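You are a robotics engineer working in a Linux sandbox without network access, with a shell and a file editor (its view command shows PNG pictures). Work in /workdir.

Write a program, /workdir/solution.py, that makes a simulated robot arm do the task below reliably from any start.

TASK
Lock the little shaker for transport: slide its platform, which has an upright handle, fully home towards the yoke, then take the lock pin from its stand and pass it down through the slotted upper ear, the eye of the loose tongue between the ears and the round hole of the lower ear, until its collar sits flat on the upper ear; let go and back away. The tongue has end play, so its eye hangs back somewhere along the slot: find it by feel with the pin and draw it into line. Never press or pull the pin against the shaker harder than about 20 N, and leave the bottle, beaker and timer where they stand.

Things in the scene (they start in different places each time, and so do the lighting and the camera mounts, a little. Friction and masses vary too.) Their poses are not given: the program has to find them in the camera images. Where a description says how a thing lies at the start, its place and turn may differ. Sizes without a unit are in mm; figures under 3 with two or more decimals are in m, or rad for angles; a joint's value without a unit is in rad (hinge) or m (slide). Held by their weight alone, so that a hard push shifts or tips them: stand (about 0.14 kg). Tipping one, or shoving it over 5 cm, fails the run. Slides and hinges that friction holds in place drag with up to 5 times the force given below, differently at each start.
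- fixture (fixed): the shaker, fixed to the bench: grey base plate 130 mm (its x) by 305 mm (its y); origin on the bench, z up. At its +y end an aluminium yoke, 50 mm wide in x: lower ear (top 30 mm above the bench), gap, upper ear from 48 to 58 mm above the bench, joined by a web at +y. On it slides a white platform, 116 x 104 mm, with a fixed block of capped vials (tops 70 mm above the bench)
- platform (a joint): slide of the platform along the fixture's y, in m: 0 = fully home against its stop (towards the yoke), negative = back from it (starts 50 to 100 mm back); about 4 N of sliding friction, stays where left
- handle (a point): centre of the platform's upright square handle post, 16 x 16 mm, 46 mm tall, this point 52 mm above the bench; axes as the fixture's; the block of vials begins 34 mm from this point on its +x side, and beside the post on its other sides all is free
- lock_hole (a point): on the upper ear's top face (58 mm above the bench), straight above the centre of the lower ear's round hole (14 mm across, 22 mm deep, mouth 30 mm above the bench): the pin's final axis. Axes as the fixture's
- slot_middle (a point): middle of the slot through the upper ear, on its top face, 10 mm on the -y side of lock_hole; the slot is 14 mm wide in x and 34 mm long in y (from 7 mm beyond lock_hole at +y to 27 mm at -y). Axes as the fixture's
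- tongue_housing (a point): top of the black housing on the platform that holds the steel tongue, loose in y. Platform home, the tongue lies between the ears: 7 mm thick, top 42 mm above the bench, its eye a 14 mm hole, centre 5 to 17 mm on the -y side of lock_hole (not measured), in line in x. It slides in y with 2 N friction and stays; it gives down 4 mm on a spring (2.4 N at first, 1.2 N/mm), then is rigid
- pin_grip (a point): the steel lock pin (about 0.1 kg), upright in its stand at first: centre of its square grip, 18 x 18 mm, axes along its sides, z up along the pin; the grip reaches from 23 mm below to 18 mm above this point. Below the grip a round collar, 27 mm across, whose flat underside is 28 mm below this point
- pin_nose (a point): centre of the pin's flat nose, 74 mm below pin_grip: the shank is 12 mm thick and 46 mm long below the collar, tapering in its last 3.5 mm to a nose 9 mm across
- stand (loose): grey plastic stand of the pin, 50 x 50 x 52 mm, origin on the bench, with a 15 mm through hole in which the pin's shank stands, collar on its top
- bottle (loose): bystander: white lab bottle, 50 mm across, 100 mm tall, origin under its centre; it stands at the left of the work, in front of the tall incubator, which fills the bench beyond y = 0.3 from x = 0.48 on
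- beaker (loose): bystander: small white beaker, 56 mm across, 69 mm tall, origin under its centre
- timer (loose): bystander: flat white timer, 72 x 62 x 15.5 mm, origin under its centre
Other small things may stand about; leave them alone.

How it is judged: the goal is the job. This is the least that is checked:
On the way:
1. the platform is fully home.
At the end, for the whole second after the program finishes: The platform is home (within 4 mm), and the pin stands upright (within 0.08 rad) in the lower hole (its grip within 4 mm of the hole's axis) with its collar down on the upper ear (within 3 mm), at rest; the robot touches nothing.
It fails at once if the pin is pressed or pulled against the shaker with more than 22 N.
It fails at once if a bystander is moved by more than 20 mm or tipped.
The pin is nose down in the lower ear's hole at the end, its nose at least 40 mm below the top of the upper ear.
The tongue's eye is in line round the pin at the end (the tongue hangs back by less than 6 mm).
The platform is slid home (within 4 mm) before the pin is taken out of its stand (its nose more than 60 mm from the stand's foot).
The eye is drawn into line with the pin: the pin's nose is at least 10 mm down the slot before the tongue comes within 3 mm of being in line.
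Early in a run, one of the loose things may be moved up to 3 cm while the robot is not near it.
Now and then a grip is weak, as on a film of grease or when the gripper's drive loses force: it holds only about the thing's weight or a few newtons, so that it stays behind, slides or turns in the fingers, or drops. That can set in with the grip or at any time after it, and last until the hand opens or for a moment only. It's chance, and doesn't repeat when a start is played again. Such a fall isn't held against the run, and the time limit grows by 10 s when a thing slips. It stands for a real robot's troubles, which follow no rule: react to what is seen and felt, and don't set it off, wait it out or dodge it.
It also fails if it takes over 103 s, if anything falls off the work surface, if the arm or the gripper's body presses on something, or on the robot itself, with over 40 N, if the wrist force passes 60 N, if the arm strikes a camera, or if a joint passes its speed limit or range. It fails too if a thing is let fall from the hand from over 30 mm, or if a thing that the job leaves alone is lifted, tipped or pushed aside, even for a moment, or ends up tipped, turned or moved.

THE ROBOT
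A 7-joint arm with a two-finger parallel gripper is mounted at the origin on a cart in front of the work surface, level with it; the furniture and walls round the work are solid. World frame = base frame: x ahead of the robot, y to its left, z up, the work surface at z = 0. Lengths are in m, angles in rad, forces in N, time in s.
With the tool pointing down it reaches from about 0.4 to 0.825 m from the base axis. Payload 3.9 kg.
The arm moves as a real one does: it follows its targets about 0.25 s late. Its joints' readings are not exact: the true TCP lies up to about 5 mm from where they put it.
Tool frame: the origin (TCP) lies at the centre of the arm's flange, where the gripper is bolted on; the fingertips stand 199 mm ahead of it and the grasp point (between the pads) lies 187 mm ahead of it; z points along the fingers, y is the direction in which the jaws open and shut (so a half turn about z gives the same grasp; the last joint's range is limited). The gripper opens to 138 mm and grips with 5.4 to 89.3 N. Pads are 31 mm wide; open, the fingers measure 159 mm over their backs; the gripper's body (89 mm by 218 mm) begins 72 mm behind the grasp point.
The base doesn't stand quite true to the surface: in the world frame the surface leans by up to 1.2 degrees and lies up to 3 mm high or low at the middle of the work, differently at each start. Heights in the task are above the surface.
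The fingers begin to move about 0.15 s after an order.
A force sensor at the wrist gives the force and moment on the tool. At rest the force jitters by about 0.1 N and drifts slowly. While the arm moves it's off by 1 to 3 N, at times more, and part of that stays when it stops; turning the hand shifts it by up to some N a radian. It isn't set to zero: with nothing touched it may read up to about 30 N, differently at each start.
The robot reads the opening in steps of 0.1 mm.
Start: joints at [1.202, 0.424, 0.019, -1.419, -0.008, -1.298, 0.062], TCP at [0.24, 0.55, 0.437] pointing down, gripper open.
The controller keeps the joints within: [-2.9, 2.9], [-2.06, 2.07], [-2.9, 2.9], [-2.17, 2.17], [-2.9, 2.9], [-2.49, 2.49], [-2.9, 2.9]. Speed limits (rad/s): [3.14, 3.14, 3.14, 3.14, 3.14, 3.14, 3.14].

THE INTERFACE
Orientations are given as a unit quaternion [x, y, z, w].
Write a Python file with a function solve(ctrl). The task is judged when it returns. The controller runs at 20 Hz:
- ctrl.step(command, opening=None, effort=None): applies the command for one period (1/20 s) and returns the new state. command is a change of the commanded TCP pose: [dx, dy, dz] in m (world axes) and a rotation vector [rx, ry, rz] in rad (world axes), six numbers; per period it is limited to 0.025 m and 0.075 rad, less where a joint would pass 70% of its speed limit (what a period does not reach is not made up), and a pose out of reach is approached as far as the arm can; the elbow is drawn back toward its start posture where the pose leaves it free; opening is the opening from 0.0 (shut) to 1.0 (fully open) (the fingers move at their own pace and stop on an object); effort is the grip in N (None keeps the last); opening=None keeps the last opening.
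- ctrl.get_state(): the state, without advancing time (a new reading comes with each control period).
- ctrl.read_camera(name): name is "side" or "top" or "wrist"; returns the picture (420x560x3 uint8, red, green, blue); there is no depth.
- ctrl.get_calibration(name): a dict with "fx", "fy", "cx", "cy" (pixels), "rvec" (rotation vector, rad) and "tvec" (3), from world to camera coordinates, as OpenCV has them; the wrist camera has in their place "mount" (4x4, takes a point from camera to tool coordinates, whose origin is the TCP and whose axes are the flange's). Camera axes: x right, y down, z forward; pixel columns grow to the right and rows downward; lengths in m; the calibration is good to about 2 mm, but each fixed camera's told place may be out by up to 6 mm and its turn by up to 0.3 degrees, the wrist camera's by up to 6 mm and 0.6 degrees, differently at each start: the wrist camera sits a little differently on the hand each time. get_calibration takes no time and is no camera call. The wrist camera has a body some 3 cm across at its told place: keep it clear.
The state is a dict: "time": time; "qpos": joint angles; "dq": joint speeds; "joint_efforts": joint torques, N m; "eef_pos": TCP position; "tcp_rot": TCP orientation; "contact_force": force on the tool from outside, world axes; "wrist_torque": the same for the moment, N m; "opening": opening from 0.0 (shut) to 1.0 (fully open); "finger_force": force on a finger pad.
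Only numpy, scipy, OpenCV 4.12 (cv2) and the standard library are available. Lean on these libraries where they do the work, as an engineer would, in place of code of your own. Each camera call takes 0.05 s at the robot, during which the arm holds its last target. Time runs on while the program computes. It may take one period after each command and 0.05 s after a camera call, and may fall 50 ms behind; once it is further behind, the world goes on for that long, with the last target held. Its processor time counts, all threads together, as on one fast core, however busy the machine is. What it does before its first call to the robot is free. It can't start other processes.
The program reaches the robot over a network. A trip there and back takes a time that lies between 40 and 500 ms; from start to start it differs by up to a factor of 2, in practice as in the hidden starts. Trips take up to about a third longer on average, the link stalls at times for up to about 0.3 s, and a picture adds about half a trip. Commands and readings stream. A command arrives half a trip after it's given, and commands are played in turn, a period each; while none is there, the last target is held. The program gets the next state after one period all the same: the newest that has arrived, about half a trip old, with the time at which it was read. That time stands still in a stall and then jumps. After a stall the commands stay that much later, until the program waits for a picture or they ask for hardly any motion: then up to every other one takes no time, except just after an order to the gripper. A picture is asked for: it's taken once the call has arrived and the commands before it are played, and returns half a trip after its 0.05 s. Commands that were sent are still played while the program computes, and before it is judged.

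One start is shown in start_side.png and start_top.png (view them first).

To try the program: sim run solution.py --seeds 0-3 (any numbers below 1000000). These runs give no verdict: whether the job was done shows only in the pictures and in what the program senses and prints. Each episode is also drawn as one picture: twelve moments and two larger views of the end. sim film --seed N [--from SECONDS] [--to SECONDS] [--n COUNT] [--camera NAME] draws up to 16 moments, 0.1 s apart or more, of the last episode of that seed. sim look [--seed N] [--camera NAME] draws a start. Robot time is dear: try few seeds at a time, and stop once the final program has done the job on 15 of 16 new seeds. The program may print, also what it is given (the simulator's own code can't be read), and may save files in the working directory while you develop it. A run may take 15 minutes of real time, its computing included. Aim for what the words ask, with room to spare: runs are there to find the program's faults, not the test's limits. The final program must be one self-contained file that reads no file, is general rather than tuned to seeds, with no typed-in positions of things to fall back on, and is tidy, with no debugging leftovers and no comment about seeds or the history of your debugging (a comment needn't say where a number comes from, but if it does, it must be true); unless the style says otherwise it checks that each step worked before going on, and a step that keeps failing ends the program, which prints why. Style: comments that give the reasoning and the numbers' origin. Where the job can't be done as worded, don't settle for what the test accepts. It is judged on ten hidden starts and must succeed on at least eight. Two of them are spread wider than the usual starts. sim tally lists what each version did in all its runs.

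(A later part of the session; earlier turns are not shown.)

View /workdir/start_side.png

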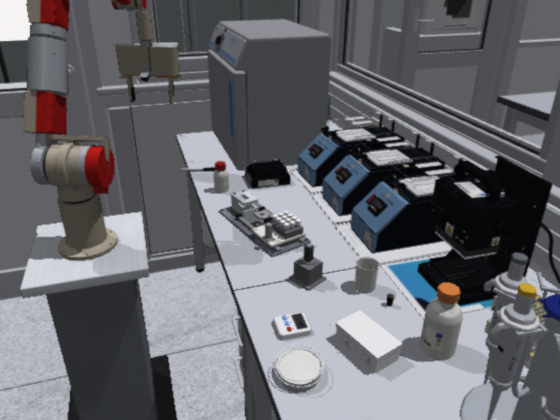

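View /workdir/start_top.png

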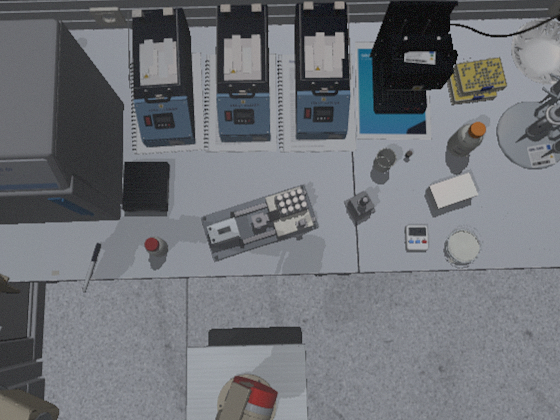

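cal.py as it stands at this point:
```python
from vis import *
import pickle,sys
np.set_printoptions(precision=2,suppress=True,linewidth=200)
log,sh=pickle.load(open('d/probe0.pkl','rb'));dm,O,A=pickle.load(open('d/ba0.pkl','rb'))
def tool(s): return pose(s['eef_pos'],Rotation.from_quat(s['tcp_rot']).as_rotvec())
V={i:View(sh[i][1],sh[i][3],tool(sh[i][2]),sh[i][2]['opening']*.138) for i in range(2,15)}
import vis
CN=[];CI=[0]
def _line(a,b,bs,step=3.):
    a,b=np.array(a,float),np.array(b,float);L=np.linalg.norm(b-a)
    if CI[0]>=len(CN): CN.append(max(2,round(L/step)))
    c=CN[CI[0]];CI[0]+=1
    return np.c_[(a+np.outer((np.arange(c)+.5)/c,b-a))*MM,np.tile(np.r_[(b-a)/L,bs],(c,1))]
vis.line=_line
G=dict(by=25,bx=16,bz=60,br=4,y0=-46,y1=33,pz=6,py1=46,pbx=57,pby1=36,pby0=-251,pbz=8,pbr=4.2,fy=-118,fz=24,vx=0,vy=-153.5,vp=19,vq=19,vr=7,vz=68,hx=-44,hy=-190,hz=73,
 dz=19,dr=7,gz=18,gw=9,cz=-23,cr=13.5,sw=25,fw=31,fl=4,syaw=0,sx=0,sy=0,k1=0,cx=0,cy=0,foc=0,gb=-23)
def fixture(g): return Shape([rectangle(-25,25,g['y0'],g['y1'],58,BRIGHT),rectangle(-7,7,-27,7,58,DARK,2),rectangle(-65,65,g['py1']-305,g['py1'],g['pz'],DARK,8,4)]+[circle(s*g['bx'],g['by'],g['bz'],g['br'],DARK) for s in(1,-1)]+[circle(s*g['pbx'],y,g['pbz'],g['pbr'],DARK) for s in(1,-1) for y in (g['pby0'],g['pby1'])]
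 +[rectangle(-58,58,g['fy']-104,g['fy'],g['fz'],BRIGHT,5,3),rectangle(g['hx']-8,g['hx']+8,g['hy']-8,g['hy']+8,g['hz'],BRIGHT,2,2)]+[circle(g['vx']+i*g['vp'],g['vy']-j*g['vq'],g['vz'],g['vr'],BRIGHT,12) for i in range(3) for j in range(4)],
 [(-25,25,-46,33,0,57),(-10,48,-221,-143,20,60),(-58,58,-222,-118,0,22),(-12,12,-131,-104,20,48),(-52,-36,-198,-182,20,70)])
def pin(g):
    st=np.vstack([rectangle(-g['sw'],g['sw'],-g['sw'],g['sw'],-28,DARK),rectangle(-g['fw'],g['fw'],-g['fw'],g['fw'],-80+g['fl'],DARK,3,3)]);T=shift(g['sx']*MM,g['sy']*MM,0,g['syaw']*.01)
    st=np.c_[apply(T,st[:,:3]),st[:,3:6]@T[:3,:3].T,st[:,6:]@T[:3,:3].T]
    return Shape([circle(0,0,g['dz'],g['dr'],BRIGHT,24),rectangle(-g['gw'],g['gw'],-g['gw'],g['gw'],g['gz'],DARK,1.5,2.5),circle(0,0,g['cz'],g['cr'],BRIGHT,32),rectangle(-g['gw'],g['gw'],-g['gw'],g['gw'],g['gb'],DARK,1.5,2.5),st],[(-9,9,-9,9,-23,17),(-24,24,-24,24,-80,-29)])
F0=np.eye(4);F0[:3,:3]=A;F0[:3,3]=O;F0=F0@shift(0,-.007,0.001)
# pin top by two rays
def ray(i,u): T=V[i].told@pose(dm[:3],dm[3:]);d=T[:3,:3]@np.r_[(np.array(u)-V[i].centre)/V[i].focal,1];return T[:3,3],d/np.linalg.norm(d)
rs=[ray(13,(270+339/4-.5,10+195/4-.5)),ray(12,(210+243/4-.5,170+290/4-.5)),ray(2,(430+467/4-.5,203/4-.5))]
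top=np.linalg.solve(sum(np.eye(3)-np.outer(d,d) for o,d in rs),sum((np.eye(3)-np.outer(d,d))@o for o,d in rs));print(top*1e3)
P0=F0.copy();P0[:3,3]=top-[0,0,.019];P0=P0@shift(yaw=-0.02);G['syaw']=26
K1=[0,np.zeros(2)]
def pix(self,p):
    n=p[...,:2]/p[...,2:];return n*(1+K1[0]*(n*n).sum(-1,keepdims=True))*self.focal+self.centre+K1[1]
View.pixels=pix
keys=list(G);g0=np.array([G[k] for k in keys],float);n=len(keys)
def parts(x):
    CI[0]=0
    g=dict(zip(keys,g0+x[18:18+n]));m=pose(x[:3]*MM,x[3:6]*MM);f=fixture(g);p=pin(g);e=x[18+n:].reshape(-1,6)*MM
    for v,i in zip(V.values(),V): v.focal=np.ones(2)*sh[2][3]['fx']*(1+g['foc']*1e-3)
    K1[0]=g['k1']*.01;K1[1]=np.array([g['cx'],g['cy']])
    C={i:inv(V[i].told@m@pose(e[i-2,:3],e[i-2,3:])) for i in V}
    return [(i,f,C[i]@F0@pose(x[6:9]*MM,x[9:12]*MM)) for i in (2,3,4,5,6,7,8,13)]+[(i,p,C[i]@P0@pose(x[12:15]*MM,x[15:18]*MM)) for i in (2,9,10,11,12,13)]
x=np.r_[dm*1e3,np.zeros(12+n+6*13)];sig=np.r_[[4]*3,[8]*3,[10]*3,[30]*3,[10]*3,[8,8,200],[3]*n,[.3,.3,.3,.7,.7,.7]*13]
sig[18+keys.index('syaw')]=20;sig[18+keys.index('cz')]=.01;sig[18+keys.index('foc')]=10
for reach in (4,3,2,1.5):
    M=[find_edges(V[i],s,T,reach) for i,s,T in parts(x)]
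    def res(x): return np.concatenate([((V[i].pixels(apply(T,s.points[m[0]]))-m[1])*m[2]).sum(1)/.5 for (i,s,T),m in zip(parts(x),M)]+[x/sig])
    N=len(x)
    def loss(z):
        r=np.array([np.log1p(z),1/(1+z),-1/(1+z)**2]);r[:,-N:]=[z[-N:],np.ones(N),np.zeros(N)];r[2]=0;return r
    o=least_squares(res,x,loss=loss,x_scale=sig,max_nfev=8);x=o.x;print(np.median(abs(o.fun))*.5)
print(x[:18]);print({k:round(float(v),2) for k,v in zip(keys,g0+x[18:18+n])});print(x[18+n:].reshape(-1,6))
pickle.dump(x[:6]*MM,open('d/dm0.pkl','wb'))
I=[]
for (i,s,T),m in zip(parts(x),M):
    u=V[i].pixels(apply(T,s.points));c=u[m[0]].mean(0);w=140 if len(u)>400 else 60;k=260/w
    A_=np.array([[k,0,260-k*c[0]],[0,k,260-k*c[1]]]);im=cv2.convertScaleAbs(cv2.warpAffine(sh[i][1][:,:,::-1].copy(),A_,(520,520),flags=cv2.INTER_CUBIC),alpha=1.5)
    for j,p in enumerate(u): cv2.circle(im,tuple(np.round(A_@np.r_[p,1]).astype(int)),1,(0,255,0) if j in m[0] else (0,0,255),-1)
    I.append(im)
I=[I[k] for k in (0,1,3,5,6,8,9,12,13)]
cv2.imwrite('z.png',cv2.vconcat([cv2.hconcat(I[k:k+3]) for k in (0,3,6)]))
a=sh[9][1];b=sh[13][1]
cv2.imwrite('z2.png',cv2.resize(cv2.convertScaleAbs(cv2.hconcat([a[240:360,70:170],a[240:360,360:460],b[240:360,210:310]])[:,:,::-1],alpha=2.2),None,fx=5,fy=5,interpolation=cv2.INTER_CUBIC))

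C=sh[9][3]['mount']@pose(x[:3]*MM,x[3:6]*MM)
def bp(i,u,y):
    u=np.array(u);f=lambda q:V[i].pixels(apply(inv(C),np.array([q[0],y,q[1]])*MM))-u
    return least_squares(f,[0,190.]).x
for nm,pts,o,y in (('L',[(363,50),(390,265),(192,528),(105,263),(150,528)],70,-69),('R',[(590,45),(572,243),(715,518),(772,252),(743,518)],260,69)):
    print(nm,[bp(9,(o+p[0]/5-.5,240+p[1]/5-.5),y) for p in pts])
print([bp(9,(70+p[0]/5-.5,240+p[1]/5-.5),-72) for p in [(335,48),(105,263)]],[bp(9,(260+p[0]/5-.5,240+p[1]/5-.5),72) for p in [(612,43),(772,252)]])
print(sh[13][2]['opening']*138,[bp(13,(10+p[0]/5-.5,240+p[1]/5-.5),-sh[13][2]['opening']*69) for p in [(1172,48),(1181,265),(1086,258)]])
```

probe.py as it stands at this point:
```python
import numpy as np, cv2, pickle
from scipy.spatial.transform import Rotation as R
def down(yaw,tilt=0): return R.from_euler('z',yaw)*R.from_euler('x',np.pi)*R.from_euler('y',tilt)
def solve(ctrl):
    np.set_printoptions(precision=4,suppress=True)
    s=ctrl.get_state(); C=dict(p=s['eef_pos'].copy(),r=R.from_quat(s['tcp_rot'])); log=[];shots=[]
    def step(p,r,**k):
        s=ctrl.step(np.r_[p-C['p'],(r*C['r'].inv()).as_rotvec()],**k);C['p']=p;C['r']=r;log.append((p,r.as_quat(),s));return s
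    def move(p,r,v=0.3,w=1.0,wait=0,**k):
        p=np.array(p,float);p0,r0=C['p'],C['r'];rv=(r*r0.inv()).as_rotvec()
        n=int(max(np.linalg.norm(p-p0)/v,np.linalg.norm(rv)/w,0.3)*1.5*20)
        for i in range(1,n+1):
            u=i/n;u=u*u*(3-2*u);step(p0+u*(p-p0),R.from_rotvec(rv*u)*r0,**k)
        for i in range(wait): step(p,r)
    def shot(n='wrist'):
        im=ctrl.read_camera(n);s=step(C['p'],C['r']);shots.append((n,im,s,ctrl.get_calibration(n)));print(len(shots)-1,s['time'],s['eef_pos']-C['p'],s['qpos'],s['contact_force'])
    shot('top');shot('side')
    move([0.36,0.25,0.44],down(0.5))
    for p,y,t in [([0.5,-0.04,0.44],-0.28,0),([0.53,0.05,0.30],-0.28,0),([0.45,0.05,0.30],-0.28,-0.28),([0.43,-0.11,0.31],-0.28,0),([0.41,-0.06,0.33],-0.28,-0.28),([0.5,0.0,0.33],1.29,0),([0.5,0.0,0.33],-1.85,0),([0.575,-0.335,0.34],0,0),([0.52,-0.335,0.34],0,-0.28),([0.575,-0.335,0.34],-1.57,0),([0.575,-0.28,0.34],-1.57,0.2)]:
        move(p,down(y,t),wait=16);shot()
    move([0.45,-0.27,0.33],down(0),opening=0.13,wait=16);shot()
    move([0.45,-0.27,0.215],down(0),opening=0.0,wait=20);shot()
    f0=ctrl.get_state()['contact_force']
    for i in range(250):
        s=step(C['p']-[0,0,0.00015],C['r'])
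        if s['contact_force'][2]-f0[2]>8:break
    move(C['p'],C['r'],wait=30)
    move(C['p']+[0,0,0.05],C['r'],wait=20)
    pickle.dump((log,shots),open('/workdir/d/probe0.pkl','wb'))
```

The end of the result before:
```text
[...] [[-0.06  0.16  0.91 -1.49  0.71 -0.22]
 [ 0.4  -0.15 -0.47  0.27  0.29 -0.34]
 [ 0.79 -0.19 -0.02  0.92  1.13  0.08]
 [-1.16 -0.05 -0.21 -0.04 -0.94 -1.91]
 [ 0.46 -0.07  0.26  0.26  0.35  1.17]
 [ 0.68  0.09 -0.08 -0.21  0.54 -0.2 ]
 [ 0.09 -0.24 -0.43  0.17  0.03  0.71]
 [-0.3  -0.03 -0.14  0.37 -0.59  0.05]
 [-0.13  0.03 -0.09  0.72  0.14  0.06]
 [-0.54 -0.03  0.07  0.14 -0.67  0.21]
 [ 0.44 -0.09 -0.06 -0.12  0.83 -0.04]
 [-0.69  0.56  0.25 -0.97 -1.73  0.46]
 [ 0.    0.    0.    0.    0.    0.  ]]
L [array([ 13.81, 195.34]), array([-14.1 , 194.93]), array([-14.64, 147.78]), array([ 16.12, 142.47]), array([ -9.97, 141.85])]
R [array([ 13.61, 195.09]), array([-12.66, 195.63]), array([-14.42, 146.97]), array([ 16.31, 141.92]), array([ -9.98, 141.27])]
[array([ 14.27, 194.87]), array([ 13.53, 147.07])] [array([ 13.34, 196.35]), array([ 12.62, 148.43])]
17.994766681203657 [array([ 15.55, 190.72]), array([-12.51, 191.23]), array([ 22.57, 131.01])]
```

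```bash
cd /workdir; python3 - <<'E'
s=open('cal.py').read()
s=s[:s.index("I=[]")]
s=s.replace("foc=0,","foc=0,tip=196,tn=14,tf=-14,root=148,").replace("k1=0,cx=0,cy=0,","").replace("    K1[0]=g['k1']*.01;K1[1]=np.array([g['cx'],g['cy']])\n","")
s=s.replace("F0=np.eye(4)","""def pads(g,o):
    L=[]
    for s in (1,-1):
        y=s*o/2;yb=s*(o/2+3)
        L+=[line((-12,y,g['tip']),(12,y,g['tip']),(0,0,1),1.5),line((g['tf'],y,155),(g['tf'],y,193),(-1,0,0),2),line((g['tn'],yb,152),(g['tn'],yb,193),(1,0,0),2),line((-6,yb,g['root']),(12,yb,g['root']),(0,0,-1),1.5)]
    return Shape(L)
F0=np.eye(4)""")
s=s.replace("for i in (2,9,10,11,12,13)]","for i in (2,9,10,11,12,13)]+[(i,pads(g,V[i].opening*1e3),inv(sh[9][3]['mount']@m)) for i in (9,)]")
s+='''
F=F0@pose(x[6:9]*MM,x[9:12]*MM);P=P0@pose(x[12:15]*MM,x[15:18]*MM)
tip=np.array([.45566,-.27332,.2003-.199]);print('tip over bench',apply(inv(F),tip)*1e3,apply(inv(P),tip)*1e3+[0,0,80],F[:3,2])
for (i,s,T),m in list(zip(parts(x),M))[-1:]: print(((V[i].pixels(apply(T,s.points[m[0]]))-m[1])*m[2]).sum(1),len(m[0]),m[3])
'''
open('cal2.py','w').write(s)
E
OMP_NUM_THREADS=1 python3 cal2.py
python3 - <<'E'
import pickle,numpy as np
from scipy.optimize import least_squares
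from scipy.spatial.transform import Rotation as R
log,sh=pickle.load(open('/workdir/d/probe0.pkl','rb'))
Q=np.array([l[2]['qpos'] for l in log[::8]]);P=np.array([l[2]['eef_pos'] for l in log[::8]])
def fk(x,Q):
    r=R.identity(len(Q));p=np.zeros((len(Q),3))
    for j,(ax,L) in enumerate(zip([(0,0,1),(0,1,0),(0,0,1),(0,-1,0),(0,0,1),(0,-1,0),(0,0,1)],[x[0],0,x[1],0,x[2],0,x[3]])):
        r=r*R.from_rotvec(np.outer(Q[:,j],ax));p+=r.apply([0,0,L])
    return p
o=least_squares(lambda x:(fk(x,Q)-P).ravel(),[.4,.4,.4,.1]);print(o.x,abs(o.fun).max())
d,a,b,c=o.x
for z in (.24,.3,.4): print(z,np.sqrt(a*a+b*b+2*a*b*np.cos(2.17)-(z+c-d)**2))
E
```

```text
[ 574.77 -331.54   98.76]
0.21195177238343127
0.19169252735208425
0.1803932957192301
0.17173131005274278
[ -3.84  -1.63  -2.27   4.57   8.91   4.68   1.11  -0.83   2.14   4.55 -18.81  -1.94  -1.9    0.51   2.36   3.44 -18.65  44.58]
{'by': 24.86, 'bx': 15.95, 'bz': 59.72, 'br': 3.92, 'y0': -45.91, 'y1': 31.97, 'pz': 5.24, 'py1': 44.94, 'pbx': 56.91, 'pby1': 34.56, 'pby0': -249.78, 'pbz': 9.49, 'pbr': 5.07, 'fy': -116.62, 'fz': 23.8, 'vx': -0.84, 'vy': -152.74, 'vp': 18.93, 'vq': 18.7, 'vr': 6.93, 'vz': 69.89, 'hx': -46.02, 'hy': -189.33, 'hz': 74.3, 'dz': 19.54, 'dr': 6.27, 'gz': 16.45, 'gw': 8.86, 'cz': -23.0, 'cr': 13.23, 'sw': 24.92, 'fw': 33.12, 'fl': 2.6, 'syaw': 20.16, 'sx': -0.13, 'sy': 0.07, 'foc': 4.82, 'tip': 196.49, 'tn': 13.64, 'tf': -14.42, 'root': 147.79, 'gb': -20.48}
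[[-0.16  0.15  1.07 -1.37  0.58  0.06]
 [ 0.28 -0.08 -0.79  0.21  0.33 -0.19]
 [ 0.74 -0.13 -0.24  0.94  1.18 -0.16]
 [-1.3  -0.01 -0.11 -0.13 -0.73 -1.97]
 [ 0.39 -0.08  0.33  0.26  0.69  0.59]
 [ 0.45  0.25 -0.08 -0.35  0.12  0.13]
 [-0.11 -0.36 -0.52  0.06 -0.33  1.31]
 [-0.35  0.04 -0.13  0.27 -0.7   0.04]
 [-0.15  0.   -0.01  0.54  0.13  0.07]
 [-0.68 -0.22  0.04  0.44 -0.89  0.22]
 [ 0.31 -0.2  -0.11  0.18  0.57 -0.01]
 [-0.7   0.62  0.52 -1.03 -1.52  0.24]
 [ 0.    0.    0.    0.    0.    0.  ]]
tip over bench [  26.59 -345.27   -0.62] [-128.05   24.01   -1.48] [-0.   -0.01  1.  ]
[ 0.17  1.    0.31  0.08  0.51  0.76  0.45  0.19  0.92  0.9  -0.04  0.04  1.08  0.5   0.    0.39  1.01  0.82  0.84  0.95  0.95  0.89  0.79  0.92  0.98  0.87  0.77  0.76  0.86  0.89  0.86  0.75  0.73
  0.78  0.88  0.42  0.43  0.39  0.44  0.26  0.43  0.32  0.31  0.41  0.26  0.33  0.38  0.26  0.46  0.44  0.18  0.29  0.46  0.24  0.23  0.74  0.76  0.55  0.69  0.71  0.61  0.77  0.73  0.7   0.85  0.6
  0.68 -0.18 -0.07 -0.19 -0.15 -0.1  -0.11 -0.19 -0.14 -0.07 -0.18 -0.1  -0.06 -0.15 -0.13 -0.04 -0.15 -0.24 -0.29 -0.21 -0.27 -0.25 -0.26 -0.07 -0.07 -1.18 -0.98 -0.31 -0.2  -0.13 -0.22 -0.2  -0.18
 -0.11 -0.13 -0.21 -0.28 -0.38 -0.3  -0.21 -0.32 -0.45 -0.39 -0.21 -0.15 -0.25 -0.36 -0.27 -0.21 -0.12 -0.15 -0.33 -0.32 -0.21 -0.09 -0.02 -0.11 -0.22 -0.24 -0.09 -0.05 -0.21 -0.34 -0.24 -0.22 -0.22
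 -0.23 -0.27] 134 134
[0.32027331 0.47355863 0.4169428  0.19709698] 0.0410785569651099
0.24 0.4021655734181516
0.3 0.37962917166877747
0.4 0.31425081365135904
```

```bash
cd /workdir; cat > solution.py <<'E'
"""Lock the shaker: slide its platform home, then pin the loose tongue to the yoke."""
import cv2
import numpy as np
from scipy.ndimage import map_coordinates
from scipy.optimize import least_squares
from scipy.spatial.transform import Rotation

MM = 1e-3
PERIOD = 0.05
FULL_OPENING = 138 * MM
GRASP_POINT = 187 * MM
X, Y, Z = np.eye(3)
inv = np.linalg.inv
norm = np.linalg.norm


class Failure(Exception):
    """A step did not work; the message says which."""


def trace(*args):
    pass


# ---------------------------------------------------------------- transforms

def pose(xyz=(0, 0, 0), rotvec=(0, 0, 0)):
    T = np.eye(4)
    T[:3, :3] = cv2.Rodrigues(np.array(rotvec, float))[0]
    T[:3, 3] = xyz
    return T


def shift(x=0.0, y=0.0, z=0.0, yaw=0.0):
    return pose((x, y, z), (0, 0, yaw))


def nudge(T, change):
    return T @ pose(change[:3], change[3:6])


def apply(T, points):
    return points @ T[:3, :3].T + T[:3, 3]


def rotvec_of(matrix):
    return Rotation.from_matrix(matrix[:3, :3]).as_rotvec()


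def yaw_of(T):
    return np.arctan2(T[1, 0], T[0, 0])


DOWN = pose(rotvec=(np.pi, 0, 0))


def hand_at(frame, lean=0.0):
    return frame @ pose(rotvec=(0, lean, 0)) @ DOWN @ shift(z=-GRASP_POINT)


# ---------------------------------------------------------------- shapes

BRIGHT, DARK = 1, -1


def line(a, b, bright_side, step=3.0):
    a, b = np.array(a, float), np.array(b, float)
    length = norm(b - a)
    count = max(2, round(length / step))
    points = a + np.outer((np.arange(count) + 0.5) / count, b - a)
    return np.c_[points * MM, np.tile(np.r_[(b - a) / length, bright_side], (count, 1))]


def rectangle(x0, x1, y0, y1, z, inside, step=3.0, corner=1.0):
    c = corner
    return np.vstack([line((x0, y0 + c, z), (x0, y1 - c, z), inside * X, step),
                      line((x1, y0 + c, z), (x1, y1 - c, z), -inside * X, step),
                      line((x0 + c, y0, z), (x1 - c, y0, z), inside * Y, step),
                      line((x0 + c, y1, z), (x1 - c, y1, z), -inside * Y, step)])


def square(half, z, inside, step=3.0, corner=1.0):
    return rectangle(-half, half, -half, half, z, inside, step, corner)


def circle(x, y, z, radius, inside, count=16):
    angle = np.arange(count) * 2 * np.pi / count
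    out = np.c_[np.cos(angle), np.sin(angle), np.zeros(count)]
    return np.c_[((x, y, z) + radius * out) * MM, np.cross(Z, out), -inside * out]


class Shape:
    def __init__(self, edges, boxes=()):
        edges = np.vstack(edges)
        self.points, self.along, self.bright = edges[:, :3], edges[:, 3:6], edges[:, 6:]
        self.boxes = np.array(boxes, float).reshape(-1, 3, 2) * MM

    def hides(self, eye, points):
        t = (self.boxes - eye[:, None]) / ((points - eye)[:, None, :, None] + 1e-12)
        enter, leave = t.min(3).max(2), t.max(3).min(2)
        return ((enter < leave) & (leave > 0) & (enter < 0.995)).any(1)


FIXTURE = Shape(
    [rectangle(-25, 25, -46, 32, 58, BRIGHT, 2.5),
     rectangle(-7, 7, -27, 7, 58, DARK, 2.5),
     rectangle(-65, 65, -260, 45, 5.2, DARK, 8, 4)]
    + [circle(x, 25, 59.7, 3.9, DARK) for x in (-16, 16)]
    + [circle(x, y, 9.5, 5, DARK, 12) for x in (-57, 57) for y in (-249.7, 34.6)],
    [(-24, 24, -45, 31, 0, 56)])
HOME_FRONT = -50
PLATFORM = Shape(
    [rectangle(-58, 58, HOME_FRONT - 104, HOME_FRONT, 23.8, BRIGHT, 5, 3)]
    + [circle(-0.8 + 18.9 * i, HOME_FRONT - 36.1 - 18.7 * j, 70, 6.9, BRIGHT, 10)
       for i in range(3) for j in range(4)],
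    [(-10, 48, HOME_FRONT - 102, HOME_FRONT - 26, 20, 55), (-12, 12, HOME_FRONT - 14, HOME_FRONT + 12, 20, 48)])
HANDLE = np.array([-46, HOME_FRONT - 72.7, 52]) * MM

PIN_TOP = [circle(0, 0, 19.5, 6.3, BRIGHT, 24), square(8.9, 16.5, DARK, 1.5, 2.5),
           circle(0, 0, -23, 13.2, BRIGHT, 32), square(8.9, -20.5, DARK, 1.5, 2.5)]
PIN = Shape(PIN_TOP, [(-8.5, 8.5, -8.5, 8.5, -20, 16)])
STAND = Shape([square(33, 2.6, DARK, 3, 2), square(25, 52, DARK, 4), circle(0, 0, 99.5, 6.3, BRIGHT, 24)],
              [(-24, 24, -24, 24, 0, 51)])
GRIP_IN_STAND = 80 * MM
NOSE = np.array([0, 0, -74 * MM])


def hand_shape(opening):
    edges, boxes = [], [(-45, 45, -110, 110, 0, 116)]
    for side in (-1, 1):
        face, back = side * opening / MM / 2, side * (opening / MM / 2 + 3)
        edges += [line((-12, face, 196.5), (12, face, 196.5), Z, 2),
                  line((-14, face, 155), (-14, face, 193), -X),
                  line((14, back, 152), (14, back, 193), X),
                  line((-6, back, 148), (12, back, 148), -Z, 2)]
        boxes += [(-17, 17, *sorted((face - side, face + 14 * side)), 110, 200),
                  (-17, 17, *sorted((face, face + 24 * side)), 110, 165)]
    return Shape(edges), Shape(edges, boxes)


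# ---------------------------------------------------------------- vision

class View:
    def __init__(self, image, calib, tool=None, opening=0.0):
        self.grey = cv2.GaussianBlur(image.astype(np.float32).mean(2), (0, 0), 0.6)
        self.focal = np.array([calib["fx"], calib["fy"]])
        self.centre = np.array([calib["cx"], calib["cy"]])
        self.tool = tool
        self.pads, self.hand = hand_shape(opening)

    def pixels(self, points):
        return points[..., :2] / points[..., 2:] * self.focal + self.centre

    def gradients(self, to_camera, z, half, cell):
        """Edge direction on a grid laid in the plane z."""
        grid = np.array([[cell, 0, -half[0] * cell], [0, cell, -half[1] * cell], [0, 0, z], [0, 0, 1]])
        K = np.array([[self.focal[0], 0, self.centre[0]], [0, self.focal[1], self.centre[1]], [0, 0, 1]])
        flat = cv2.warpPerspective(np.log(self.grey + 10), K @ to_camera[:3] @ grid, tuple(2 * half + 1),
                                   flags=cv2.INTER_LINEAR | cv2.WARP_INVERSE_MAP, borderMode=cv2.BORDER_REPLICATE)
        slope = np.dstack([cv2.Sobel(flat, -1, 1, 0), cv2.Sobel(flat, -1, 0, 1)]) / 4
        return slope / np.sqrt((slope ** 2).sum(2, keepdims=True) + 0.12 ** 2)


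def search(view, world_to_camera, shape, frame, reach, yaws, cell, count=1):
    to_camera = world_to_camera @ frame
    seen = ~shape.hides(inv(to_camera)[:3, 3], shape.points)
    points, bright = shape.points[seen], shape.bright[seen]
    reach = np.ceil(np.broadcast_to(reach, 2) / cell).astype(int)
    margin = int(norm(points[:, :2], axis=1).max() / cell) + 2
    heights = np.unique(points[:, 2])
    fields = [view.gradients(to_camera, z, reach + margin, cell) for z in heights]
    scores = []
    for yaw in yaws:
        turn = shift(yaw=yaw)[:2, :2]
        cells = np.round(points[:, :2] @ turn.T / cell).astype(int) + margin
        total = 0
        for z, field in zip(heights, fields):
            layer = points[:, 2] == z
            low, high = cells[layer].min(0), cells[layer].max(0) + 1
            template = np.zeros((*(high - low)[::-1], 2), np.float32)
            np.add.at(template, tuple((cells[layer] - low).T[::-1]), bright[layer, :2] @ turn.T)
            window = field[low[1]:high[1] + 2 * reach[1], low[0]:high[0] + 2 * reach[0]]
            total = total + cv2.matchTemplate(window, template, cv2.TM_CCORR)
        scores.append(total / len(points))
    best, which = np.max(scores, 0), np.argmax(scores, 0)
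    found = []
    for _ in range(count):
        _, score, _, (column, row) = cv2.minMaxLoc(best)
        offset = (np.array([column, row]) - reach) * cell
        found.append((frame @ shift(*offset, yaw=yaws[which[row, column]]), score))
        cv2.circle(best, (column, row), int(0.04 / cell), -1, -1)
    return found


def find_edges(view, shape, to_camera, reach, mount):
    cam = apply(to_camera, shape.points)
    at = view.pixels(cam)
    along = view.pixels(cam + shape.along @ to_camera[:3, :3].T * 1e-4) - at
    bright = view.pixels(cam + shape.bright @ to_camera[:3, :3].T * 1e-4) - at
    along /= norm(along, axis=1, keepdims=True)
    normal = along[:, ::-1] * (1, -1)
    normal *= np.sign((normal * bright).sum(1, keepdims=True))
    seen = ((at > 3) & (at < np.array(view.grey.shape[::-1]) - 4)).all(1)
    seen &= ~shape.hides(inv(to_camera)[:3, 3], shape.points)
    if mount is not None and shape is not view.pads:
        seen &= ~view.hand.hides(mount[:3, 3], apply(mount, cam))
    index = np.flatnonzero(seen)
    at, along, normal = at[index], along[index], normal[index]
    offsets = np.arange(-reach - 1, reach + 1.01, 0.25)
    grid = (at[:, None, None] + offsets[:, None, None] * normal[:, None, None]
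            + np.array([[-1], [0], [1]]) * along[:, None, None])
    profile = map_coordinates(view.grey, (grid[..., 1], grid[..., 0]), order=1, mode="nearest").mean(2)
    slope = profile[:, 6:] - profile[:, :-6]
    contrast = (2 * slope / (profile[:, 6:] + profile[:, :-6] + 20))[:, 1:-1]
    offsets = offsets[4:-4]
    before, mid, after = slope[:, :-2], slope[:, 1:-1], slope[:, 2:]
    peak = (mid >= before) & (mid > after) & (contrast > 0.05) & (mid > 3)
    merit = peak * np.minimum(contrast, 0.25) * np.exp(-0.5 * (offsets / reach) ** 2)
    found = np.flatnonzero(merit.max(1) > 0)
    best = merit.argmax(1)[found]
    a, b, c = before[found, best], mid[found, best], after[found, best]
    offset = offsets[best] + 0.125 * (a - c) / (a - 2 * b + c)
    return shape.points[index[found]], at[found] + offset[:, None] * normal[found], normal[found], len(index)


def fit(scene, sigma, mount, reaches=(4, 2.5, 1.5)):
    sigma = np.array(sigma, float)
    x = np.zeros(len(sigma))

    def errors(x):
        return [((view.pixels(apply(to_camera, points)) - target) * normal).sum(1)
                for (view, _, to_camera), (points, target, normal, _) in zip(scene(x * sigma), matches)]

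    def residuals(x):
        e = np.concatenate(errors(x)) / scale
        return np.r_[np.sign(e) * np.sqrt(np.log1p(e * e)) * scale / 0.7, x]

    for reach in reaches:
        matches = [find_edges(view, shape, to_camera, reach, mount) for view, shape, to_camera in scene(x * sigma)]
        scale = reach / 3
        x = least_squares(residuals, x, method="lm", max_nfev=6 * (len(x) + 1), ftol=1e-3).x
    shares = [(abs(e) < 1).sum() / max(match[3], 20) for e, match in zip(errors(x), matches)]
    trace("fit", scene(x * sigma), x * sigma, shares, mount)
    return x * sigma, shares


# ---------------------------------------------------------------- arm

class Arm:
    def __init__(self, ctrl):
        self.ctrl = ctrl
        self.state = ctrl.get_state()
        self.target = self.tool
        self.trip = 0.25
        self.trips = []

    @property
    def time(self):
        return self.state["time"]

    @property
    def tool(self):
        return pose(self.state["eef_pos"], Rotation.from_quat(self.state["tcp_rot"]).as_rotvec())

    @property
    def opening(self):
        return self.state["opening"] * FULL_OPENING

    def step(self, target=None, **gripper):
        target = self.target if target is None else target
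        change = np.r_[target[:3, 3] - self.target[:3, 3], rotvec_of(target @ inv(self.target))]
        self.state = self.ctrl.step(change, **gripper)
        self.target = target

    def push(self, offset):
        self.step(pose(offset) @ self.target)

    def move(self, *goals, speed=0.35, accel=0.9):
        """Pass through the goals without stopping; legs overlap while one slows and the next speeds up."""
        legs, start, begin = [], self.target, 0.0
        for goal in goals:
            travel, turn = goal[:3, 3] - start[:3, 3], rotvec_of(goal @ inv(start))
            length = max(norm(travel), norm(turn) * 0.3)
            duration = max(1.5 * length / speed, np.sqrt(6 * length / accel), 2 * PERIOD)
            if legs:
                begin -= 0.3 * min(duration, legs[-1][1])
            legs.append((begin, duration, travel, turn))
            start, begin = goal, begin + duration
        start = self.target
        for t in np.arange(PERIOD, begin + PERIOD, PERIOD):
            target = start.copy()
            for leg_begin, duration, travel, turn in legs:
                u = np.clip((t - leg_begin) / duration, 0, 1)
                u = u * u * (3 - 2 * u)
                target[:3, 3] += u * travel
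                target[:3, :3] = pose(rotvec=u * turn)[:3, :3] @ target[:3, :3]
            self.step(target)

    def settle(self, tolerance=0.25 * MM):
        begin, track = self.time, []
        while self.time < begin + 2.5:
            self.step()
            if not track or self.time > track[-1][0]:
                track.append((self.time, apply(self.tool, Z * 0.25)))
            if self.time > begin + self.trip + 0.25 and len(track) > 3 and norm(track[-1][1] - track[-4][1]) < tolerance:
                break

    def rest(self, tolerance=0.25 * MM):
        self.settle(tolerance)
        self.target = self.tool

    def force(self, samples=4):
        readings = []
        for _ in range(samples):
            self.step()
            readings.append(self.state["contact_force"])
        return np.mean(readings, 0)

    def open(self, width):
        self.step(opening=width / FULL_OPENING)

    def await_fingers(self, done):
        begin, widths = self.time, {}
        while self.time < begin + 3:
            self.step()
            widths[self.time] = self.opening
            recent = list(widths.values())[-3:]
            if done(self.opening) and len(recent) == 3 and np.ptp(recent) < 0.25 * MM:
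                return

    def grip(self, effort):
        wide = self.opening
        self.step(opening=0.0, effort=effort)
        self.await_fingers(lambda width: width < wide - 3 * MM)
        return self.opening

    def release(self, width):
        self.open(width)
        self.await_fingers(lambda now: now > width - 2 * MM)

    def look(self, name="wrist"):
        before = self.time
        image = self.ctrl.read_camera(name)
        self.state = self.ctrl.get_state()
        self.trips.append((self.time - before - PERIOD) / 1.5)
        self.trip = np.clip(np.median(self.trips), 0.05, 0.7)
        return View(image, self.ctrl.get_calibration(name), self.tool, self.opening)


# ---------------------------------------------------------------- the job

CLEAR = 0.135
FINGER_GAP = 42 * MM
POSE_SIGMA = [10 * MM] * 3 + [0.015, 0.015, 0.05]
MOUNT_SIGMA = [3 * MM] * 3 + [0.005] * 3 + [0.004]


class Job:
    def __init__(self, ctrl):
        self.arm = Arm(ctrl)
        self.told_mount = np.array(ctrl.get_calibration("wrist")["mount"])
        self.mount = self.told_mount
        self.top_camera = pose(*(ctrl.get_calibration("top")[key] for key in ("tvec", "rvec")))
        self.shaker_views = []

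    def say(self, text):
        print(f"{self.arm.time:5.1f} s: {text}")

    def to_camera(self, view):
        return inv(view.tool @ self.mount)

    def mount_with(self, change):
        return nudge(self.told_mount, change) @ np.diag([1 - change[6], 1 - change[6], 1, 1])

    def survey(self):
        view = self.arm.look("top")
        bench = shift(0.55, -0.05)
        (self.fixture, score), = search(view, self.top_camera, FIXTURE, bench @ shift(y=0.1), (0.2, 0.3),
                                        np.radians(np.arange(-60, 61, 2)), 3 * MM)
        if score < 0.25:
            raise Failure("the shaker is not to be seen from above")
        stands = search(view, self.top_camera, STAND, bench @ shift(y=-0.1), (0.22, 0.5),
                        np.radians(np.arange(-45, 45, 10)), 2.5 * MM, count=6)
        middle = self.fixture @ shift(y=-0.107)
        self.stands = [T for T, _ in stands if (abs(apply(inv(middle), T[:3, 3])[:2]) > (0.075, 0.165)).any()]
        trace("survey", score, self.fixture, stands)

    def fit_shaker(self, view, slide):
        self.shaker_views.append(view)
        views, fixture = self.shaker_views, self.fixture
        first = views[0]

        def scene(x):
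            mount, placed = self.mount_with(self.mount_change + x[:7]), nudge(fixture, x[7:13])
            cameras = [inv(v.tool @ mount) @ placed for v in views]
            return ([(view, PLATFORM, cameras[-1] @ shift(y=slide + x[13])), (first, first.pads, inv(mount))]
                    + [(v, FIXTURE, camera) for v, camera in zip(views, cameras)])

        x, shares = fit(scene, MOUNT_SIGMA + POSE_SIGMA + [5 * MM], self.mount)
        if shares[0] < 0.35 or shares[-1] < 0.35:
            raise Failure("the shaker's outline does not fit the wrist picture")
        self.mount_change = self.mount_change + x[:7]
        self.mount, self.fixture = self.mount_with(self.mount_change), nudge(fixture, x[7:13])
        self.slide = slide + x[13]

    def find_slide(self, view):
        (platform, _), = search(view, self.to_camera(view), PLATFORM, self.fixture @ shift(y=-0.06),
                                (2 * MM, 0.07), [0.0], 1 * MM)
        return apply(inv(self.fixture), platform[:3, 3])[1]

    def locate_shaker(self):
        arm = self.arm
        turn = yaw_of(self.fixture)
        middle = self.fixture @ shift(0, -0.1, 0.2)
        overview = hand_at(middle @ shift(yaw=0.75 - turn) @ shift(x=-0.02))
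        aisle = hand_at(shift(0.33, 0.27, 0.25, yaw=0.9))
        arm.move(aisle, overview, speed=0.45)
        arm.rest()
        view = arm.look()
        self.mount_change, (share,) = fit(lambda x: [(view, view.pads, inv(self.mount_with(x)))], MOUNT_SIGMA, None, (14, 7, 3, 1.5))
        if share < 0.5:
            raise Failure("the finger pads are not where the wrist camera should see them")
        self.mount = self.mount_with(self.mount_change)
        (self.fixture, _), = search(view, self.to_camera(view), FIXTURE, self.fixture, 30 * MM,
                                    np.radians(np.arange(-4, 4.1, 1)), 1.5 * MM)
        self.fit_shaker(view, self.find_slide(view))

    def handle_pose(self, slide, height):
        frame = self.fixture @ shift(HANDLE[0], HANDLE[1] + slide, height)
        radius = min(norm(apply(self.fixture, HANDLE + Y * s)[:2]) for s in (0, -0.1))
        return hand_at(frame, lean=np.clip((0.43 - radius) / 0.25, 0, 0.3))

    def slide_home(self):
        arm = self.arm
        arm.open(FINGER_GAP)
        arm.move(self.handle_pose(self.slide, 0.11))
        arm.rest()
        self.fit_shaker(arm.look(), self.slide)
        for _ in range(3):
            self.say(f"platform {-self.slide / MM:.1f} mm back")
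            height = 58 * MM
            arm.move(self.handle_pose(self.slide, height), speed=0.15)
            arm.settle(0.6 * MM)
            width = arm.grip(50)
            if abs(width - 16 * MM) < 3 * MM:
                self.push_handle(height)
            arm.release(FINGER_GAP)
            here = apply(inv(self.fixture), apply(arm.tool, Z * GRASP_POINT))[1] - HANDLE[1]
            arm.move(self.handle_pose(here, 0.125), speed=0.25)
            arm.rest()
            view = arm.look()
            self.fit_shaker(view, self.find_slide(view))
            if self.slide > -1.5 * MM:
                self.say(f"platform home ({self.slide / MM:+.1f} mm)")
                return
        raise Failure("the platform does not go home")

    def push_handle(self, height):
        arm = self.arm
        way = self.fixture[:3, 1]
        zero = arm.force(2)
        left = -self.slide - 4 * MM
        if left > 0:
            arm.move(pose(way * left) @ arm.target, speed=0.07, accel=0.3)
        track = []
        for _ in range(120):
            load = (zero - arm.state["contact_force"]) @ way
            track.append(apply(inv(self.fixture), apply(arm.tool, Z * GRASP_POINT))[1] - HANDLE[1])
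            trace("handle", arm.time, track[-1], load)
            if load > 30:
                break
            arm.push(way * 0.3 * MM)
        arm.move(pose(-way * 3 * MM) @ arm.target)

    def locate_pin(self):
        arm = self.arm
        for stand in self.stands[:3]:
            level = self.fixture @ shift(*apply(inv(self.fixture), stand[:3, 3])[:2], yaw=-yaw_of(self.fixture))
            arm.move(hand_at(level @ shift(-0.07, 0.016, 0.15)))
            arm.rest()
            first = arm.look()
            (pin, score), = search(first, self.to_camera(first), PIN, level @ shift(z=GRIP_IN_STAND), 50 * MM,
                                   np.radians(np.arange(-45, 45, 7.5)), 0.8 * MM)
            trace("pin search", score)
            if score > 0.3:
                return self.fit_pin([first], pin), first
        raise Failure("the pin is not to be found in its stand")

    def fit_pin(self, views, pin):
        x, shares = fit(lambda x: [(v, PIN, self.to_camera(v) @ nudge(pin, x)) for v in views],
                        [5 * MM, 5 * MM, 3 * MM, 0.003, 0.003, 0.15], self.mount)
        if shares[-1] < 0.35:
            raise Failure("the pin's outline does not fit the wrist picture")
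        return nudge(pin, x)

    def take_pin(self):
        arm = self.arm
        pin, first = self.locate_pin()
        arm.move(hand_at(pin @ shift(z=45 * MM)))
        arm.rest()
        pin = self.fit_pin([first, arm.look()], pin)
        arm.move(hand_at(pin @ shift(z=-6 * MM)), speed=0.12)
        arm.rest()
        arm.look()
        width = arm.grip(60)
        self.say(f"gripped {width / MM:.1f} mm")
        self.held = inv(arm.tool) @ pin
        self.held[1, 3] = 0
        self.held[:3, :3] = DOWN[:3, :3]
        trace("held", self.held)
        arm.look()
        arm.move(pose(pin[:3, 2] * 0.09) @ arm.target, speed=0.15)
        arm.rest()
        arm.look()

    def nose(self, tool):
        return apply(inv(self.fixture) @ tool @ self.held, NOSE)

    def pin_at(self, x, y, z):
        return self.fixture @ shift(x, y, z - NOSE[2]) @ inv(self.held)

    def load(self):
        return self.fixture[:3, :3].T @ (self.arm.state["contact_force"] - self.zero)

    def feel(self, way, goal, limit, leash=2.0 * MM, speed=6 * MM):
        arm = self.arm
        deadline = arm.time + 4 + abs(goal - self.nose(arm.tool) @ abs(way)) / (1.5 * MM)
        goal = goal * way.sum()
        while arm.time < deadline:
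            load, now, sent = self.load(), self.nose(arm.tool), self.nose(arm.target)
            trace("feel", arm.time, now, sent, load, arm.opening, arm.state["finger_force"])
            if -load @ way > limit or norm(load) > 15:
                return True
            if now @ way >= goal:
                return False
            advance = np.clip(leash - (sent - now) @ way, 0, speed * PERIOD)
            side = load * (1, 1, 0) * (1 - abs(way))
            give = (side - np.clip(side, -1, 1)) * 0.25 * MM * PERIOD
            arm.push(self.fixture[:3, :3] @ (way * advance + give))
        raise Failure("the pin makes no headway")

    def bring(self, speed=0.03, **to):
        sent = self.nose(self.arm.target)
        goal = np.array([to.get(axis, value) for axis, value in zip("xyz", sent)])
        self.arm.move(pose(self.fixture[:3, :3] @ (goal - sent)) @ self.arm.target, speed=speed, accel=0.4)

    def insert(self):
        arm = self.arm
        arm.move(self.pin_at(0, -11 * MM, 0.135), self.pin_at(0, -11 * MM, 66 * MM), speed=0.3)
        arm.rest()
        view = arm.look()
        self.fit_shaker(view, 0.0)
        arm.move(self.pin_at(0, -11 * MM, 62 * MM))
        arm.rest()
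        self.zero = arm.force()
        if self.feel(-Z, 53 * MM, 5):
            raise Failure("the pin does not enter the slot")
        self.bring(z=45 * MM)
        for y in np.array([-11, -7.3, -14.7, -9, -13, -5, -17]) * MM:
            self.bring(y=y)
            touched = self.feel(-Z, 26 * MM, 6)
            z = self.nose(arm.tool)[2]
            self.say(f"probe at {y / MM:.1f} mm ends at height {z / MM:.1f} mm")
            if z < 34.5 * MM:
                break
            self.bring(z=z + 4 * MM)
            arm.settle(0.5 * MM)
        else:
            raise Failure("the eye is not to be felt")
        floor = z
        self.bring(z=floor + 2 * MM)
        arm.settle(0.5 * MM)
        self.feel(Y, 1.5 * MM, 13, leash=5 * MM, speed=5 * MM)
        self.bring(y=0)
        arm.settle()
        if self.feel(-Z, floor - 5 * MM, 8):
            raise Failure("the pin does not enter the lower hole")
        self.feel(-Z, floor - 23 * MM, 6)
        self.say(f"seated {(floor - self.nose(arm.tool)[2]) / MM:.1f}")
        self.bring(z=self.nose(arm.tool)[2] - 0.3 * MM)
        arm.look()
        arm.release(FINGER_GAP)
        arm.move(pose(self.fixture[:3, 2] * 0.06) @ arm.target, speed=0.2)
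        arm.rest()
        arm.look()

    def run(self):
        self.survey()
        self.locate_shaker()
        self.slide_home()
        self.take_pin()
        self.insert()


def solve(ctrl):
    job = Job(ctrl)
    try:
        job.run()
    except Failure as failure:
        job.say(f"stopped: {failure}")
E
cat > t2.py <<'E'
import solution as S, pickle, cv2, numpy as np, time
from solution import *
log,sh=pickle.load(open('d/probe0.pkl','rb'));cal=sh[0][3]
C=pose(cal['tvec'],cal['rvec']);I=[]
for s in range(1,25):
    im=cv2.imread(f'pics/look_{s}.png');v=View(im,cal);t=time.process_time()
    bench=shift(.55,-.05)
    f=search(v,C,FIXTURE,bench@shift(y=.1),(.2,.3),np.radians(np.arange(-60,61,2)),3*MM,2);t1=time.process_time()
    st=search(v,C,STAND,bench@shift(y=-.1),(.22,.5),np.radians(np.arange(-45,45,10)),2.5*MM,3)
    print(s,np.round([x[1] for x in f+st],2),f[0][0][:2,3].round(3),round(yaw_of(f[0][0]),2),apply(f[0][0],HANDLE)[:2].round(3),st[0][0][:2,3].round(3),round(t1-t,2),round(time.process_time()-t1,2))
    for T,shp in((f[0][0],FIXTURE),(st[0][0],STAND)):
        for p in v.pixels(apply(C@T,shp.points)): im[int(p[1]+.5),int(p[0]+.5)]=(0,255,0)
    I.append(im[110:300,100:480])
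cv2.imwrite('z.png',cv2.vconcat([cv2.hconcat(I[k:k+4]) for k in range(0,24,4)]))
E
OMP_NUM_THREADS=1 python3 t2.py
```

View /workdir/z.png

```text
1 [0.77 0.3  0.59 0.4  0.39] [0.517 0.041] 0.31 [ 0.511 -0.09 ] [ 0.52  -0.318] 1.35 0.22
2 [0.78 0.28 0.48 0.45 0.43] [0.553 0.107] -0.21 [ 0.482 -0.003] [ 0.64  -0.265] 1.14 0.22
3 [0.86 0.29 0.54 0.42 0.4 ] [0.55  0.005] 0.07 [ 0.513 -0.121] [ 0.54 -0.36] 1.24 0.23
4 [0.77 0.3  0.55 0.41 0.4 ] [0.55  0.065] -0.21 [ 0.479 -0.045] [ 0.508 -0.32 ] 1.22 0.21
5 [0.83 0.3  0.58 0.43 0.42] [0.544 0.05 ] -0.1 [ 0.485 -0.067] [ 0.528 -0.44 ] 1.07 0.2
6 [0.78 0.28 0.54 0.4  0.36] [0.508 0.065] -0.1 [ 0.449 -0.052] [ 0.548 -0.295] 1.24 0.24
7 [0.76 0.32 0.58 0.49 0.41] [0.541 0.035] -0.14 [ 0.478 -0.08 ] [ 0.513 -0.335] 1.17 0.23
8 [0.82 0.29 0.56 0.44 0.39] [0.427 0.05 ] 0.28 [ 0.417 -0.081] [ 0.56  -0.315] 1.18 0.22
9 [0.82 0.31 0.55 0.48 0.48] [0.466 0.11 ] 0.14 [ 0.438 -0.018] [ 0.602 -0.342] 1.27 0.22
10 [0.75 0.29 0.49 0.36 0.35] [0.52  0.098] -0.17 [ 0.453 -0.015] [ 0.533 -0.413] 1.23 0.25
11 [0.75 0.32 0.6  0.46 0.45] [0.577 0.041] -0.31 [ 0.495 -0.061] [ 0.555 -0.315] 1.28 0.23
12 [0.75 0.32 0.57 0.41 0.41] [0.544 0.119] -0.21 [0.473 0.009] [ 0.398 -0.428] 1.41 0.29
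13 [0.76 0.3  0.52 0.42 0.4 ] [0.598 0.014] -0.1 [ 0.539 -0.103] [ 0.498 -0.3  ] 1.36 0.2
14 [0.79 0.3  0.58 0.41 0.4 ] [0.439 0.149] 0.21 [0.42  0.019] [ 0.513 -0.32 ] 1.15 0.22
15 [0.73 0.29 0.5  0.49 0.43] [0.532 0.08 ] -0.24 [ 0.458 -0.028] [0.515 0.007] 1.17 0.23
16 [0.77 0.28 0.51 0.46 0.43] [0.559 0.098] -0.1 [ 0.5   -0.019] [ 0.43 -0.46] 1.18 0.25
17 [0.7  0.27 0.53 0.4  0.38] [0.568 0.086] -0.07 [ 0.514 -0.033] [ 0.513 -0.39 ] 1.27 0.25
18 [0.75 0.3  0.6  0.52 0.4 ] [0.595 0.098] -0.24 [ 0.521 -0.01 ] [ 0.525 -0.233] 1.37 0.23
19 [0.77 0.27 0.61 0.51 0.38] [0.535 0.047] -0.24 [ 0.461 -0.061] [ 0.51  -0.388] 1.34 0.25
20 [0.76 0.28 0.57 0.43 0.42] [0.553 0.146] 0.03 [0.511 0.022] [ 0.43  -0.365] 1.15 0.22
21 [0.75 0.27 0.55 0.43 0.43] [0.562 0.119] -0.28 [0.484 0.014] [ 0.5  -0.27] 1.11 0.21
22 [0.82 0.31 0.62 0.45 0.45] [0.556 0.134] 0.07 [0.519 0.008] [ 0.488 -0.288] 1.18 0.24
23 [0.81 0.32 0.56 0.54 0.42] [0.571 0.161] -0.24 [0.497 0.053] [ 0.61  -0.173] 1.14 0.21
24 [0.8  0.3  0.53 0.47 0.45] [0.499 0.122] 0.0 [ 0.453 -0.001] [ 0.552 -0.375] 1.13 0.23
```

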